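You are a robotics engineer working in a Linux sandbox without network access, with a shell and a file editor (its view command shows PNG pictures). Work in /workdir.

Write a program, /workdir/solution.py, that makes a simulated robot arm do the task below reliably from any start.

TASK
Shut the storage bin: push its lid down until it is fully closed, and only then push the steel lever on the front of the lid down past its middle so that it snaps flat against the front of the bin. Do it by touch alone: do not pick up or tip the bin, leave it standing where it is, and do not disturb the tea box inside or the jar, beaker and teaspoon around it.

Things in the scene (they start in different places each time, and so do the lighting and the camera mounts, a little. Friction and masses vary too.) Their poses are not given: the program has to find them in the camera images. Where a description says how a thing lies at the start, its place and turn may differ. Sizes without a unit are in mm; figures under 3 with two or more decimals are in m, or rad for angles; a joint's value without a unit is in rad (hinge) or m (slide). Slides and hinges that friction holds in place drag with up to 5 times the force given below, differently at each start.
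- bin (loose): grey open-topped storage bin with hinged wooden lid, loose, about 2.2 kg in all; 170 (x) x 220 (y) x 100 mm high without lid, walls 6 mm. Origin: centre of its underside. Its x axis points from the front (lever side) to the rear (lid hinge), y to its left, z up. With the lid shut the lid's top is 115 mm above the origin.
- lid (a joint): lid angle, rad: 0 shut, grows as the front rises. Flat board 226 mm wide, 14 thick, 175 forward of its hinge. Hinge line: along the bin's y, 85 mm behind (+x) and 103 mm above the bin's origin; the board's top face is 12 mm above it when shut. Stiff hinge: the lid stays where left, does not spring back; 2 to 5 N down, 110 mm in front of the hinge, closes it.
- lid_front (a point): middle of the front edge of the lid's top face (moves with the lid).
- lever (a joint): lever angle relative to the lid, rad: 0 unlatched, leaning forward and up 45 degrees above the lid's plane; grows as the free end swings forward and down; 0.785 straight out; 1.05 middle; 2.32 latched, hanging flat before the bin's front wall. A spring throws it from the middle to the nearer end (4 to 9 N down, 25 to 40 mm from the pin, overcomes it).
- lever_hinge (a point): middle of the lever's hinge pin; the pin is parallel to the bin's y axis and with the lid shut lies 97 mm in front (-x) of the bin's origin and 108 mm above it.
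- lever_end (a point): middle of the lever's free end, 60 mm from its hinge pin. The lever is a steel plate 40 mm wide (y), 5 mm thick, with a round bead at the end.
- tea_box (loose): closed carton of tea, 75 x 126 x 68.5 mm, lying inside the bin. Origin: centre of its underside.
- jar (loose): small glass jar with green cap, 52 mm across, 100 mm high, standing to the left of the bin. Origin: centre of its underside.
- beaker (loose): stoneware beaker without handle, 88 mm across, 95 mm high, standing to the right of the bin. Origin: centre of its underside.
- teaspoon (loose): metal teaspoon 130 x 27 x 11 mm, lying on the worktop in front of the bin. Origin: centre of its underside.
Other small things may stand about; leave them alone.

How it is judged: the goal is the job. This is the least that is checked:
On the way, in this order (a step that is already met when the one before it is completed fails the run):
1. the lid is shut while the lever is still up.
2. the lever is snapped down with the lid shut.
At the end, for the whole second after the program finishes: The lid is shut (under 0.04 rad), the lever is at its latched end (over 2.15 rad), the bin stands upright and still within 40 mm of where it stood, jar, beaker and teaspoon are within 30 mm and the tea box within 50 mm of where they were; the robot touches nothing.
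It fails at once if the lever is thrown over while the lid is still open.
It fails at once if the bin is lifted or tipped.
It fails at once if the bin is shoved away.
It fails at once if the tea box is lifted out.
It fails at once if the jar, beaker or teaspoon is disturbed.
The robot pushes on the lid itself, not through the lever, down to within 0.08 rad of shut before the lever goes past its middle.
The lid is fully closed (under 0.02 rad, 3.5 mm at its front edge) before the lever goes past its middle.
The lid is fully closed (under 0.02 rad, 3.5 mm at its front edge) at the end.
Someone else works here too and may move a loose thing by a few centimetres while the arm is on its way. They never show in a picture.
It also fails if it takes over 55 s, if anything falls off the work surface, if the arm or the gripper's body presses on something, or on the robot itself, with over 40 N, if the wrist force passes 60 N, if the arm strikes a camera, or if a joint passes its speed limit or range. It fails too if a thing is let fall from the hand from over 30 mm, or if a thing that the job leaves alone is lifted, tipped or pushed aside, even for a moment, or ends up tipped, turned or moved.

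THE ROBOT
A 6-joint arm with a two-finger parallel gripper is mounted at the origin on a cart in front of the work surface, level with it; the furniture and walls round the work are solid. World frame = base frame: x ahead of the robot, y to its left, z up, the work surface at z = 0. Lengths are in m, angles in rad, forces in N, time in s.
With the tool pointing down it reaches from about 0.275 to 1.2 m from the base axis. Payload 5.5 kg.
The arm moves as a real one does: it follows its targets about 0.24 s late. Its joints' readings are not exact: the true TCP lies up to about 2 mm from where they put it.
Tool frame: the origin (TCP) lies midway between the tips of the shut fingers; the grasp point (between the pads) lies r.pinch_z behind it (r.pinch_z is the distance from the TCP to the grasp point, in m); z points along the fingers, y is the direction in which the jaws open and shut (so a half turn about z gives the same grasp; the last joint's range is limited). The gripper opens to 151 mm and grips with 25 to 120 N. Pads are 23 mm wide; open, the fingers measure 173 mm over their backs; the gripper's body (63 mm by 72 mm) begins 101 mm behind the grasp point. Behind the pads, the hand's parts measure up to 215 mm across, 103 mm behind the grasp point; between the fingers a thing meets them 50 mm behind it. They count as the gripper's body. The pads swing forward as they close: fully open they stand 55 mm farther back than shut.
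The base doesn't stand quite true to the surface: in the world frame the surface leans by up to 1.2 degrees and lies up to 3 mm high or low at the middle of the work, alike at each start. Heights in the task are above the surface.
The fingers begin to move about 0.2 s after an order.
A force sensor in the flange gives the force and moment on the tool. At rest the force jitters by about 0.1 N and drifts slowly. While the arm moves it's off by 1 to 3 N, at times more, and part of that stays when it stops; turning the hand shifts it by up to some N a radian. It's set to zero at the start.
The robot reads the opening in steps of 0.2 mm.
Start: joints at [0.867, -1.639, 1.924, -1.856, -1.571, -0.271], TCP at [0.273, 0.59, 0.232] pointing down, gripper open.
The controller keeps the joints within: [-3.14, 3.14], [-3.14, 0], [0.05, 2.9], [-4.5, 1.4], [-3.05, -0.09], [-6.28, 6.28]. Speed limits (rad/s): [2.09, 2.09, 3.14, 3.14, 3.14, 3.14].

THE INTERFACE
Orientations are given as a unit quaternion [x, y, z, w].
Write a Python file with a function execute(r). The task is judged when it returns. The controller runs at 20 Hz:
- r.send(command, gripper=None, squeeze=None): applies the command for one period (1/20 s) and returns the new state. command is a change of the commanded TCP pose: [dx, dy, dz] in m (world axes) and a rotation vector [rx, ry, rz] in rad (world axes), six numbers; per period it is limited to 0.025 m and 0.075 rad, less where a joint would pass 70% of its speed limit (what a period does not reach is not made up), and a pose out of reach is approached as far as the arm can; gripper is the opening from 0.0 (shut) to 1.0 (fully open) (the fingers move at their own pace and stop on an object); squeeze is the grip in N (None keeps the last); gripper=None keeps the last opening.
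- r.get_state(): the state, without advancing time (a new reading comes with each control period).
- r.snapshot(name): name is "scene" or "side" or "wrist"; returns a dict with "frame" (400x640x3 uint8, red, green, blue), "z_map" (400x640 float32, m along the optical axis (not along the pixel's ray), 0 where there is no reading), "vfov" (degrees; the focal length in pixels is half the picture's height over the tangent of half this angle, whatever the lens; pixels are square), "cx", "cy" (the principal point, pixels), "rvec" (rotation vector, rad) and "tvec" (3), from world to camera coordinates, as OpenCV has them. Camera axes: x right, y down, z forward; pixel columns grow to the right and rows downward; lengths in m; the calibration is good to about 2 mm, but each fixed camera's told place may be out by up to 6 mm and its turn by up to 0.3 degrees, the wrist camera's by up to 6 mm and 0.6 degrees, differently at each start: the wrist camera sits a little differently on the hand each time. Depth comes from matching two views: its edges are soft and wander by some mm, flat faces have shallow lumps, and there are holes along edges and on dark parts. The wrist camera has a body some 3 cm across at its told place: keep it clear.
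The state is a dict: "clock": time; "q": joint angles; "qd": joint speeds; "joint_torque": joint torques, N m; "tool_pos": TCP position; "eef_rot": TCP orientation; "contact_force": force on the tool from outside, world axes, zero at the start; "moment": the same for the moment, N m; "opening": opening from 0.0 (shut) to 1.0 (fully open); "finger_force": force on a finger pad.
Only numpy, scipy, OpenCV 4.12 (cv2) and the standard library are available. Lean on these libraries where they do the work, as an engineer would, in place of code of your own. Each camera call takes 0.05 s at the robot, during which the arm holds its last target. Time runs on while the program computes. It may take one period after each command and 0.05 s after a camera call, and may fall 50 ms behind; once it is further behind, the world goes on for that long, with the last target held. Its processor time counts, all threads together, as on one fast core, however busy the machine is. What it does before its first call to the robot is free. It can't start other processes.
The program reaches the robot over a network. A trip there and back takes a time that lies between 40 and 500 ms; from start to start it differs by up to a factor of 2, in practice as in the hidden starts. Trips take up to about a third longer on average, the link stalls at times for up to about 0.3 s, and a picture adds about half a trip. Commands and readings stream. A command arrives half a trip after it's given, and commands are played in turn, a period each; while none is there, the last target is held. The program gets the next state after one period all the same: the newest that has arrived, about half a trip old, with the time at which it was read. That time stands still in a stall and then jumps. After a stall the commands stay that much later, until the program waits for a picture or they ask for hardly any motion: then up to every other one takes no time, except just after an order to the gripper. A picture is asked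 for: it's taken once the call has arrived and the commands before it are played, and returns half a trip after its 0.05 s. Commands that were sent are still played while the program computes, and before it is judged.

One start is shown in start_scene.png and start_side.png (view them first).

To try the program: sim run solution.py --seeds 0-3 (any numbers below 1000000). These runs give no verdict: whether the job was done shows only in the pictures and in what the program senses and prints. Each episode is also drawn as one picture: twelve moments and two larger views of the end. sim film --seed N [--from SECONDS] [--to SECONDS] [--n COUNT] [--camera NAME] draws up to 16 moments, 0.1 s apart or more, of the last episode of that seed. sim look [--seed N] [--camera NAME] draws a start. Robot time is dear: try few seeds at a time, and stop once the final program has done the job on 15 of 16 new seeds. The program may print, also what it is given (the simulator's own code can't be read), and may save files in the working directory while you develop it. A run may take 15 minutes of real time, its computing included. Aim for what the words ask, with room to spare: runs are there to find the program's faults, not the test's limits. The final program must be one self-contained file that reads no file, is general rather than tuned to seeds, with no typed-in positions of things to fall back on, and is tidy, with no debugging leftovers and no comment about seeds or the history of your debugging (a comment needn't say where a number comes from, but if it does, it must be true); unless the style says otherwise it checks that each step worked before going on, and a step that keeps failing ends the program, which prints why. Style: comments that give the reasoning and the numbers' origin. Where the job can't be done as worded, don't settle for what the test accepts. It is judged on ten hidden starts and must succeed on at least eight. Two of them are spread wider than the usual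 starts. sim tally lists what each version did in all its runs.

View /workdir/start_scene.png

View /workdir/start_side.png

```bash
cd /workdir; ls -la; sim --help; sim run --help; sim look --help; sim film --help; nproc; python3 -c "import matplotlib; print(matplotlib.__version__)"
```

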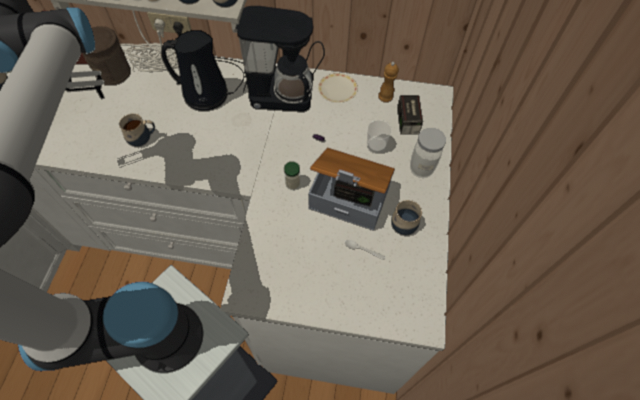

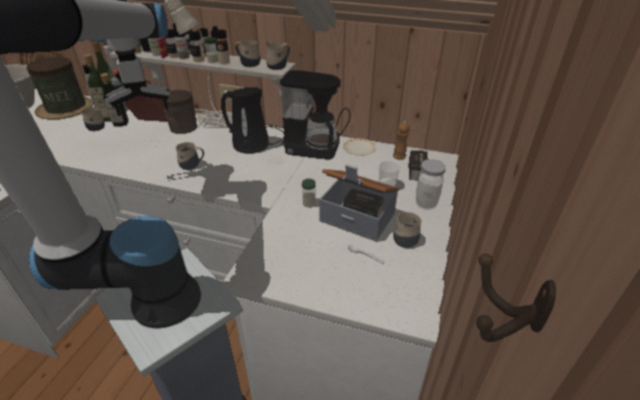

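```text
total 644
drwxr-xr-x  3 agent agent   4096 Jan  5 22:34 .
drwxr-xr-x 23 root  root    4096 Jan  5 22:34 ..
drwxr-xr-x  2 agent agent   4096 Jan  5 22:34 pics
-rw-r--r--  1 agent agent 309024 Jan  1  1970 start_scene.png
-rw-r--r--  1 agent agent 332659 Jan  1  1970 start_side.png
usage: sim [-h] {run,look,film,tally} ...

positional arguments:
  {run,look,film,tally}

options:
  -h, --help            show this help message and exit
usage: sim run [-h] [--seeds SEEDS] [--film] program

positional arguments:
  program

options:
  -h, --help     show this help message and exit
  --seeds SEEDS
  --film
usage: sim look [-h] [--seed SEED] [--camera CAMERA]

options:
  -h, --help       show this help message and exit
  --seed SEED
  --camera CAMERA
usage: sim film [-h] [--seed SEED] [--from START] [--to STOP] [--n N]
                [--camera CAMERA]

options:
  -h, --help       show this help message and exit
  --seed SEED
  --from START
  --to STOP
  --n N
  --camera CAMERA
4
Traceback (most recent call last):
  File "<string>", line 1, in <module>
    import matplotlib; print(matplotlib.__version__)
    ^^^^^^^^^^^^^^^^^
ModuleNotFoundError: No module named 'matplotlib'
```

```bash
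cd /workdir; mkdir -p data; cat > cap.py <<'E'
import numpy as np, pickle, time, os
def execute(r):
    s=r.get_state(); print(s, r.pinch_z, [a for a in dir(r) if not a.startswith('_')])
    d={'s':s}
    for n in ('scene','side','wrist'):
        d[n]=r.snapshot(n); print(n,r.get_state()['clock'],{k:v for k,v in d[n].items() if k not in('frame','z_map')})
    pickle.dump(d,open('data/c%d.pkl'%(time.time()*1000),'wb'))
E
sim run cap.py --seeds 0-2; ls data pics; for i in 3 4 5 6; do sim look --seed $i; done
```

```text
seed 0: ran (1.72 s)
  peaks (forces smoothed over 0.04 s; joint_speed as a share of its limit): {'wrist_N': 0.03, 'joint_speed': 0.0}
  printed:
    {'clock': 0.0, 'q': array([ 0.86699837, -1.63870071,  1.9242031 , -1.85629952, -1.57080007,
           -0.27100443]), 'qd': array([ 9.96651498e-04, -5.88106523e-04, -2.31413346e-03, -8.89578537e-04,
           -2.42766748e-03, -3.45137956e-05]), 'joint_torque': array([-2.87609294e-01, -4.09689399e+01, -4.70301501e+01, -4.53228934e+00,
           -5.71252138e-02,  1.31342299e-02]), 'tool_pos': array([0.27263068, 0.59007704, 0.23200919]), 'eef_rot': array([8.42439432e-01, 5.38791057e-01, 9.37914784e-07, 1.66946337e-06]), 'contact_force': array([0., 0., 0.]), 'moment': array([-3.06280665e-05, -4.30946680e-04,  2.60684128e-04]), 'finger_force': 0.0, 'opening': 1.0005172413793104} 0.018 ['Unreachable', 'get_state', 'pinch_z', 'send', 'snapshot']
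    scene 0.1167 {'vfov': 45.957576874133984, 'cx': 320.606964778549, 'cy': 201.32532671684828, 'rvec': array([ 2.38561344, -1.19375093,  0.25929838]), 'tvec': array([-0.39699268,  0.36310176,  1.31860605])}
    side 0.25 {'vfov': 50.90334320802836, 'cx': 325.3154708346095, 'cy': 201.73181587232006, 'rvec': array([ 2.06830279, -0.88615634,  0.39364728]), 'tvec': array([-0.44079023,  0.3124793 ,  1.21585949])}
    wrist 0.3917 {'vfov': 71.63040493860193, 'cx': 317.3979476226824, 'cy': 202.38724879105828, 'rvec': array([-2.77176746,  0.610017  ,  0.0948425 ]), 'tvec': array([-0.01473834,  0.559025  ,  0.65675512])}
seed 1: ran (1.72 s)
  peaks (forces smoothed over 0.04 s; joint_speed as a share of its limit): {'wrist_N': 0.03, 'joint_speed': 0.0}
  printed:
    {'clock': 0.0, 'q': array([ 0.86700041, -1.63869884,  1.92420025, -1.85630156, -1.57079949,
           -0.27099902]), 'qd': array([-5.56766070e-04,  5.06944523e-04, -1.98281628e-03, -4.81515066e-05,
            1.89500872e-03,  1.92554244e-03]), 'joint_torque': array([-2.80511537e-01, -4.10118600e+01, -4.70139506e+01, -4.52742859e+00,
           -2.09566226e-02,  3.05217939e-02]), 'tool_pos': array([0.27263092, 0.59007966, 0.23201017]), 'eef_rot': array([8.42440338e-01, 5.38789641e-01, 2.29293870e-06, 9.51209517e-07]), 'contact_force': array([0., 0., 0.]), 'moment': array([0.00499492, 0.00332975, 0.00188214]), 'finger_force': 0.0, 'opening': 1.0005172413793104} 0.018 ['Unreachable', 'get_state', 'pinch_z', 'send', 'snapshot']
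    scene 0.1083 {'vfov': 45.957576874133984, 'cx': 320.606964778549, 'cy': 201.32532671684828, 'rvec': array([ 2.38684852, -1.16757983,  0.2818267 ]), 'tvec': array([-0.40874808,  0.3967294 ,  1.30103722])}
    side 0.25 {'vfov': 50.90334320802836, 'cx': 325.3154708346095, 'cy': 201.73181587232006, 'rvec': array([ 2.10659919, -0.88263526,  0.38892466]), 'tvec': array([-0.45334669,  0.29320783,  1.22824578])}
    wrist 0.3917 {'vfov': 71.63040493860193, 'cx': 317.3979476226824, 'cy': 202.38724879105828, 'rvec': array([-2.77176746,  0.610017  ,  0.0948425 ]), 'tvec': array([-0.0147405,  0.559023 ,  0.656762 ])}
seed 2: ran (1.72 s)
  peaks (forces smoothed over 0.04 s; joint_speed as a share of its limit): {'wrist_N': 0.03, 'joint_speed': 0.0}
  printed:
    {'clock': 0.0, 'q': array([ 0.86700317, -1.63869877,  1.92420156, -1.85629971, -1.57080172,
           -0.27099738]), 'qd': array([-0.0008369 , -0.00089558,  0.00136394,  0.00085584,  0.00080654,
           -0.00168628]), 'joint_torque': array([-2.87491712e-01, -4.10407114e+01, -4.70314292e+01, -4.53294183e+00,
           -5.41552872e-02, -2.35350369e-02]), 'tool_pos': array([0.27262902, 0.59007871, 0.23200902]), 'eef_rot': array([8.42440038e-01, 5.38790109e-01, 1.07609474e-06, 2.48831860e-06]), 'contact_force': array([0., 0., 0.]), 'moment': array([-7.66776441e-05,  7.25652323e-04,  5.47209665e-04]), 'finger_force': 0.0, 'opening': 1.0005172413793104} 0.018 ['Unreachable', 'get_state', 'pinch_z', 'send', 'snapshot']
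    scene 0.1083 {'vfov': 45.957576874133984, 'cx': 320.606964778549, 'cy': 201.32532671684828, 'rvec': array([ 2.39958973, -1.16437101,  0.2784644 ]), 'tvec': array([-0.41269282,  0.35929114,  1.32356628])}
    side 0.2583 {'vfov': 50.90334320802836, 'cx': 325.3154708346095, 'cy': 201.73181587232006, 'rvec': array([ 2.07059284, -0.85768507,  0.38753645]), 'tvec': array([-0.44201877,  0.33833466,  1.2194422 ])}
    wrist 0.4 {'vfov': 71.63040493860193, 'cx': 317.3979476226824, 'cy': 202.38724879105828, 'rvec': array([-2.77176711,  0.61001695,  0.09484264]), 'tvec': array([-0.01473747,  0.55901444,  0.65676571])}
3 run
data:
c1799188490050.pkl
c1799188490054.pkl
c1799188490113.pkl

pics:
picture: /workdir/pics/look_1.png
picture: /workdir/pics/look_2.png
picture: /workdir/pics/look_3.png
picture: /workdir/pics/look_4.png
```

```bash
cd /workdir; cat > u.py <<'E'
import numpy as np, cv2, pickle, glob
from scipy.spatial.transform import Rotation as R
np.set_printoptions(precision=4,suppress=True,linewidth=160)
def cloud(s):
    z=s['z_map']; f=200/np.tan(np.radians(s['vfov'])/2)
    v,u=np.mgrid[:400,:640]
    P=np.dstack([(u-s['cx'])*z/f,(v-s['cy'])*z/f,z])
    Rm=R.from_rotvec(s['rvec']).as_matrix()
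    return (P-s['tvec'])@Rm, z>0
def campose(s):
    Rm=R.from_rotvec(s['rvec']).as_matrix(); return -Rm.T@s['tvec'],Rm.T
def top(P,C,x0=-.3,x1=1.3,y0=-.8,y1=.9,res=.003):
    H,W=int((x1-x0)/res),int((y1-y0)/res)
    i=((x1-P[:,0])/res).astype(int); j=((y1-P[:,1])/res).astype(int)
    k=(i>=0)&(i<H)&(j>=0)&(j<W)&(P[:,2]>-.05); i,j,P,C=i[k],j[k],P[k],C[k]
    o=np.argsort(P[:,2]); a=np.zeros((H,W,3),np.uint8); a[i[o],j[o]]=C[o][:,::-1]
    h=np.zeros((H,W,3),np.uint8); h[i[o],j[o]]=cv2.applyColorMap(np.clip((P[o,2]+.02)/.5*255,0,255).astype(np.uint8)[:,None],cv2.COLORMAP_TURBO)[:,0]
    for im in(a,h):
      for x in np.arange(-.2,1.3,.2):
        for y in np.arange(-.8,.9,.2): cv2.circle(im,(int((y1-y)/res),int((x1-x)/res)),4 if abs(x)+abs(y)<.01 else 1,(255,0,255),-1)
    return np.hstack([a,h])
E
cat > a.py <<'E'
from u import *
d=pickle.load(open(sorted(glob.glob('data/c*'))[0],'rb'))
Ps=[];Cs=[]
for n in('scene','side','wrist'):
    print(n,*campose(d[n]),sep='\n'); P,k=cloud(d[n]); Ps.append(P[k]);Cs.append(d[n]['frame'][k])
Rt=R.from_quat(d['s']['eef_rot']).as_matrix(); p,Rc=campose(d['wrist'])
print(Rt,Rt.T@(p-d['s']['tool_pos']),Rt.T@Rc,sep='\n')
cv2.imwrite('t.png',top(np.vstack(Ps),np.vstack(Cs)))
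cv2.imwrite('w.png',np.vstack([np.hstack([d[n]['frame'][...,::-1],cv2.applyColorMap((np.clip(d[n]['z_map']/2,0,1)*255).astype(np.uint8),cv2.COLORMAP_TURBO)]) for n in('wrist','scene','side')]))
L=[cv2.imread('pics/look_%d.png'%i) for i in range(1,5)];print(L[0].shape)
cv2.imwrite('l.png',np.vstack([np.hstack(L[:2]),np.hstack(L[2:])]))
E
python3 a.py
```

View /workdir/t.png

View /workdir/w.png

View /workdir/l.png

```text
scene
[ 0.0166 -0.5421  1.3256]
[[ 0.6221 -0.6906  0.3689]
 [-0.7828 -0.5386  0.3117]
 [-0.0166 -0.4827 -0.8756]]
side
[-0.1975 -0.8851  0.9872]
[[ 0.718  -0.4355  0.543 ]
 [-0.6953 -0.4128  0.5883]
 [-0.0321 -0.8    -0.5992]]
wrist
[0.3208 0.6585 0.4555]
[[ 0.9076 -0.3999 -0.1276]
 [-0.4198 -0.8646 -0.2762]
 [ 0.0001  0.3043 -0.9526]]
[[ 0.4194  0.9078  0.    ]
 [ 0.9078 -0.4194 -0.    ]
 [-0.      0.     -1.    ]]
[ 0.0823  0.015  -0.2235]
[[-0.0004 -0.9526 -0.3043]
 [ 1.     -0.0005  0.    ]
 [-0.0001 -0.3043  0.9526]]
(400, 640, 3)
```

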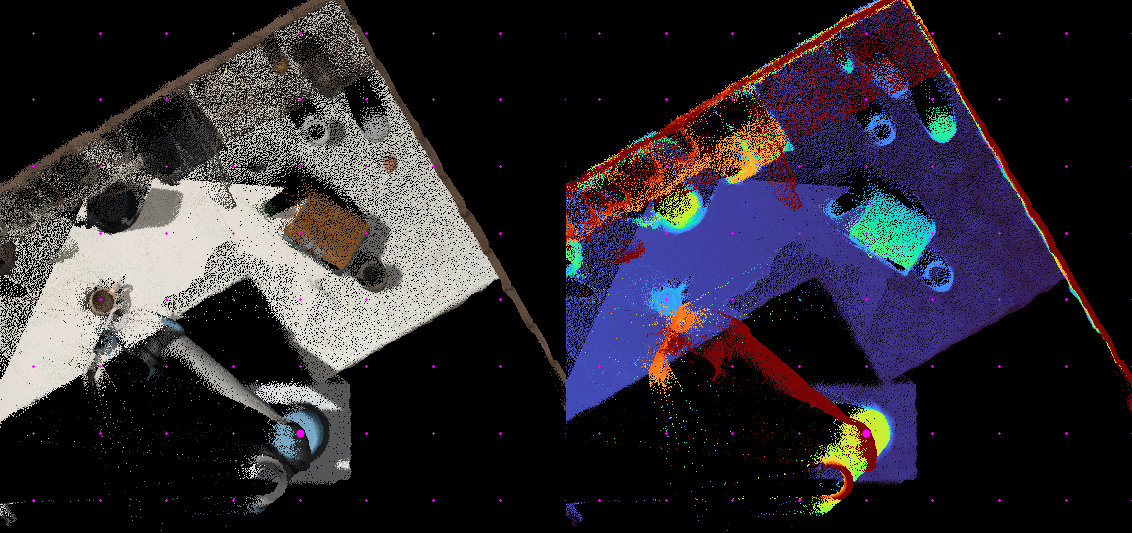

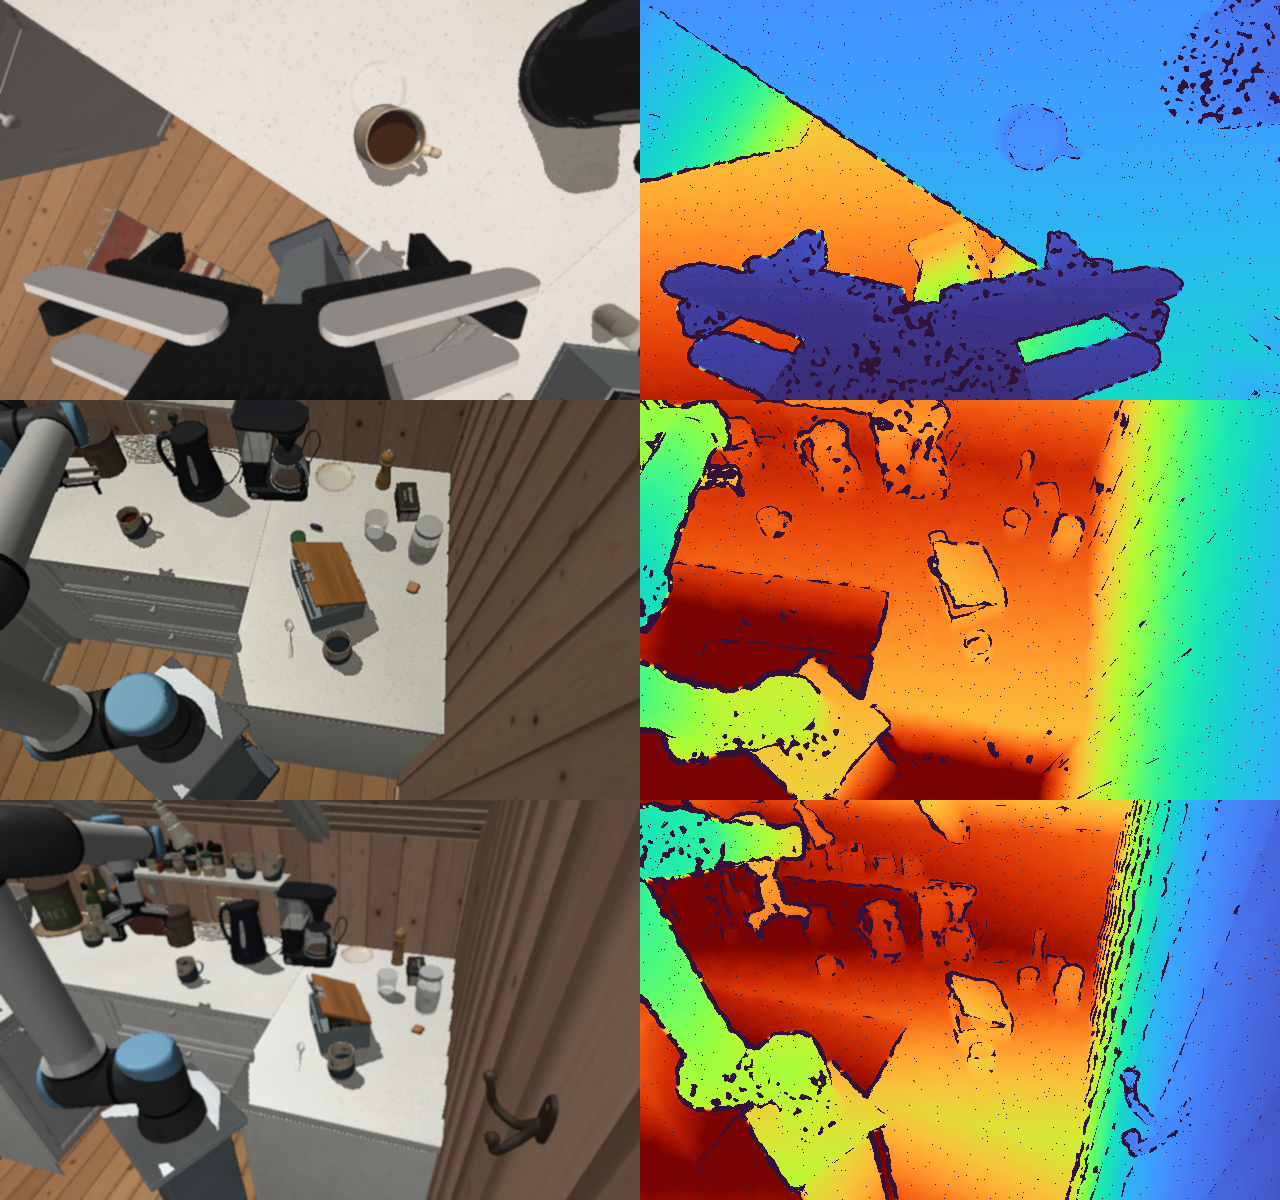

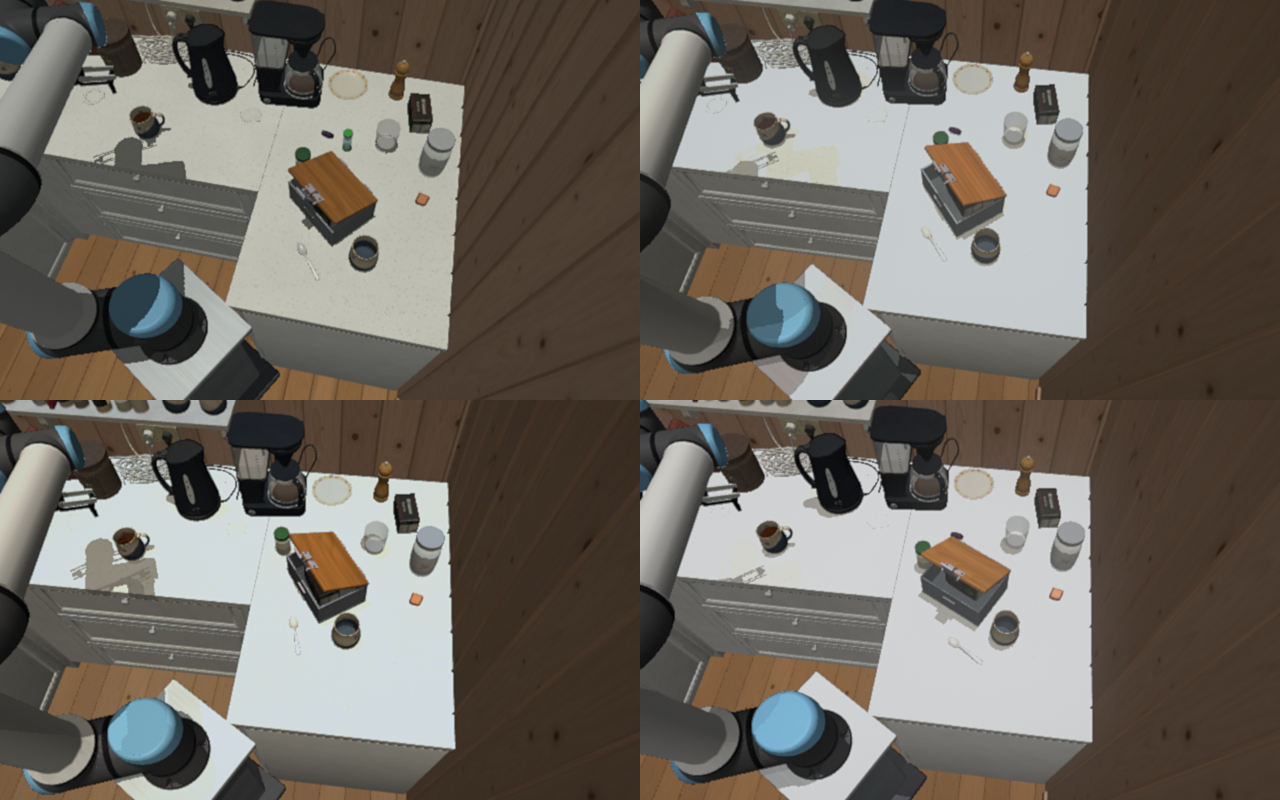

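```bash
cd /workdir; for i in $(seq 10 29); do sim look --seed $i >/dev/null; done; cat > a.py <<'E'
from u import *
for f in sorted(glob.glob('data/c*')):
  d=pickle.load(open(f,'rb'))
  for n in('scene','side'):
    P,k=cloud(d[n]); Q=P[k]
    m=(Q[:,0]>.5)&(Q[:,0]<.82)&(abs(Q[:,1]-.1)<.2)&(Q[:,2]>.4)
    if m.any(): print(n,m.sum(),Q[m].min(0),Q[m].max(0))
    hsv=cv2.cvtColor(d[n]['frame'],cv2.COLOR_RGB2HSV)
    m=k&(P[...,2]>.125)&(P[...,2]<.3)&(abs(P[...,0]-.6)<.15)&(abs(P[...,1]+.05)<.15)
    print(n,m.sum(),np.percentile(hsv[m],[5,25,50,75,95],axis=0).T)
L=[cv2.resize(cv2.imread('pics/look_%d.png'%i)[90:290,240:460],None,fx=1.4,fy=1.4) for i in range(5,25)]
cv2.imwrite('l.png',np.vstack([np.hstack(L[i:i+5]) for i in range(0,20,5)]))
E
python3 a.py
```

View /workdir/l.png

```text
scene 2498 [[ 14.    15.    15.    15.    20.  ]
 [ 13.85 175.   176.   178.   180.  ]
 [110.   118.   123.   130.   136.  ]]
side 621 [0.6743 0.1904 0.5979] [0.8199 0.2982 0.7168]
side 1447 [[ 12.   13.   13.   13.   14. ]
 [ 47.  161.  163.  164.  166. ]
 [ 91.3 124.5 131.  137.  145. ]]
scene 2821 [[ 13.  13.  14.  14.  40.]
 [  7. 141. 143. 145. 147.]
 [110. 136. 140. 143. 148.]]
side 401 [0.7005 0.2116 0.5845] [0.8196 0.2999 0.6762]
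side 1059 [[ 10.  12.  12.  13.  13.]
 [ 14. 159. 161. 163. 165.]
 [ 88. 132. 136. 139. 143.]]
scene 1890 [[ 13.    13.    13.    14.    38.  ]
 [ 17.45 183.   185.   186.   189.  ]
 [ 66.45 125.   130.   135.   141.  ]]
side 192 [0.7525 0.2304 0.582 ] [0.8198 0.2982 0.6412]
side 415 [[ 10.  11.  11.  19.  45.]
 [  4.  14. 144. 172. 175.]
 [ 64.  75. 113. 125. 136.]]
```

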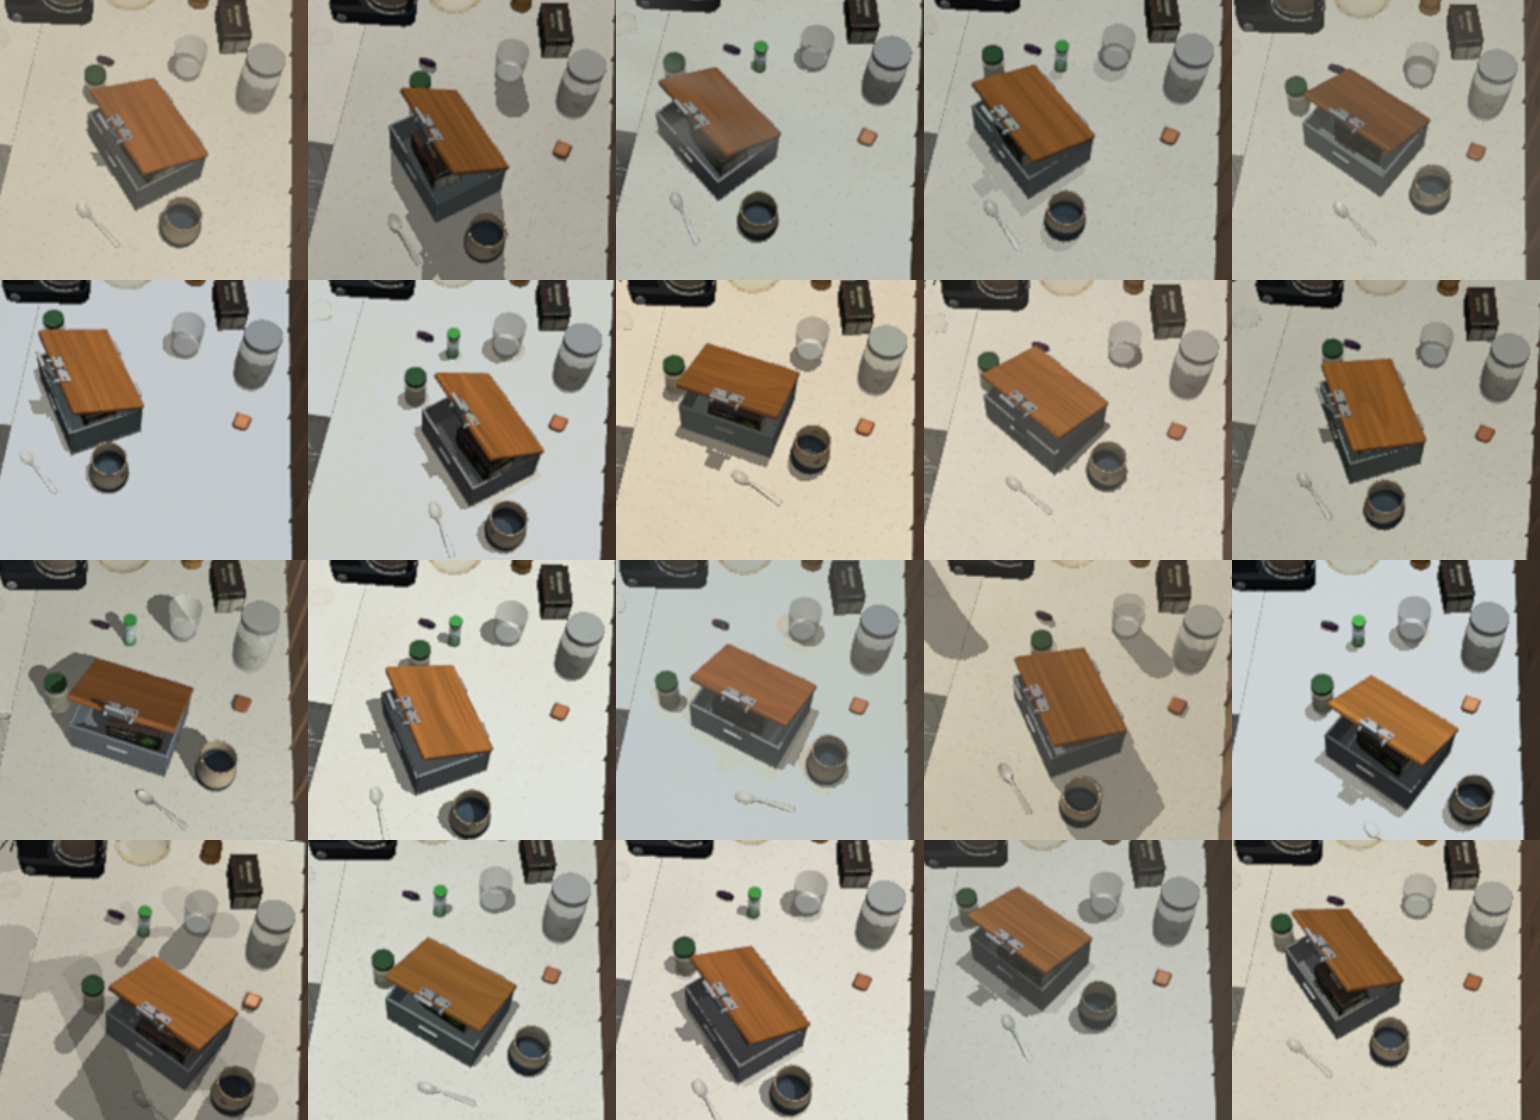

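```bash
cd /workdir; cat > cap2.py <<'E'
import numpy as np, pickle, time, cv2
from scipy.spatial.transform import Rotation as R
def cloud(s):
    z=s['z_map']; f=200/np.tan(np.radians(s['vfov'])/2)
    v,u=np.mgrid[:400,:640]
    P=np.dstack([(u-s['cx'])*z/f,(v-s['cy'])*z/f,z])
    return (P-s['tvec'])@R.from_rotvec(s['rvec']).as_matrix(), z>0
def execute(r):
    s=r.get_state(); c={'p':s['tool_pos'].copy(),'R':R.from_quat(s['eef_rot'])}
    def move(p,yaw,T):
        Rg=R.from_euler('z',yaw)*R.from_euler('x',np.pi); n=int(T*20)
        dp=p-c['p']; dr=(Rg*c['R'].inv()).as_rotvec()
        for w in np.diff((1-np.cos(np.linspace(0,np.pi,n+1)))/2): s=r.send(np.r_[dp,dr]*w,gripper=0.)
        c['p']=p;c['R']=Rg
        for i in range(20):
            s=r.send(np.zeros(6))
        print(s['clock'],s['tool_pos']-p,(R.from_quat(s['eef_rot'])*Rg.inv()).as_rotvec(),s['contact_force'],s['q'],s['opening'])
    d=[]
    def shot(): d.append(dict({n:r.snapshot(n) for n in('scene','side','wrist')},s=r.get_state()))
    np.set_printoptions(precision=4,suppress=True,linewidth=200)
    shot(); S=d[0]['scene']; P,k=cloud(S); h=cv2.cvtColor(S['frame'],cv2.COLOR_RGB2HSV)
    m=k&(P[...,2]>.11)&(P[...,2]<.3)&(abs(P[...,0]-.6)<.2)&(abs(P[...,1]+.05)<.25)&(h[...,1]>110)&(h[...,0]<22)
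    Q=P[m]; o=Q.mean(0); n=np.linalg.svd(Q-o,full_matrices=False)[2][2]; n*=np.sign(n[2]); yaw=np.arctan2(n[1],n[0]); print(o,yaw,np.arccos(n[2]))
    X=np.array([np.cos(yaw),np.sin(yaw),0]); o[2]=0
    move(c['p']+[0,0,.08],1.137,1)
    move(o-.12*X+[0,0,.31],yaw,3); shot()
    move(o-.04*X+[0,0,.27],yaw,1); shot()
    move(o-.15*X+[0,0,.3],yaw+1.57,2); shot()
    move(o-.17*X+[0,0,.27],yaw+3.14,2); shot()
    pickle.dump(d,open('data/w%d.pkl'%(time.time()*1000),'wb'))
E
sim run cap2.py --seeds 16; cat > a.py <<'E'
from u import *
d=pickle.load(open(sorted(glob.glob('data/w*'))[0],'rb'))
cv2.imwrite('w.png',np.vstack([np.hstack([e[n]['frame'][...,::-1] for n in('wrist','side')]) for e in d[1:]]))
E
python3 a.py
```

View /workdir/w.png

```text
seed 16: ran (17.99 s)
  peaks (forces smoothed over 0.04 s; joint_speed as a share of its limit): {'wrist_N': 1.31, 'joint_speed': 0.44}
  printed:
    [ 0.6331 -0.193   0.1683] -0.3656134177539908 0.6262898141902081
    2.4917 [ 0. -0. -0.] [-0. -0.  0.] [ 0.2056  0.2726 -0.1449] [ 0.867  -1.6675  1.8069 -1.7103 -1.5708 -0.27  ] 0.0
    6.4917 [-0.  0. -0.] [0. 0. 0.] [-5.4997  4.7576 -0.0771] [-0.6071 -1.8593  1.9626 -1.6741 -1.5708 -0.2415] 0.0
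    9.0333 [-0.  0.  0.] [ 0.  0. -0.] [-6.307   4.6758  0.1841] [-0.5749 -1.7039  1.9135 -1.7804 -1.5708 -0.2093] 0.0
    12.575 [ 0. -0.  0.] [-0.     -0.     -0.0001] [-0.1394  0.1167  0.3783] [-0.622  -1.9136  2.0164 -1.6735 -1.5708 -1.8263] 0.0
    16.1167 [ 0. -0.  0.] [ 0.      0.     -0.0001] [4.3901 5.408  0.5072] [-0.633  -1.9457  2.0892 -1.7143 -1.5708 -3.4073] 0.0
seed 16 drawn, picture: /workdir/pics/film_4_16.png
1 run
```

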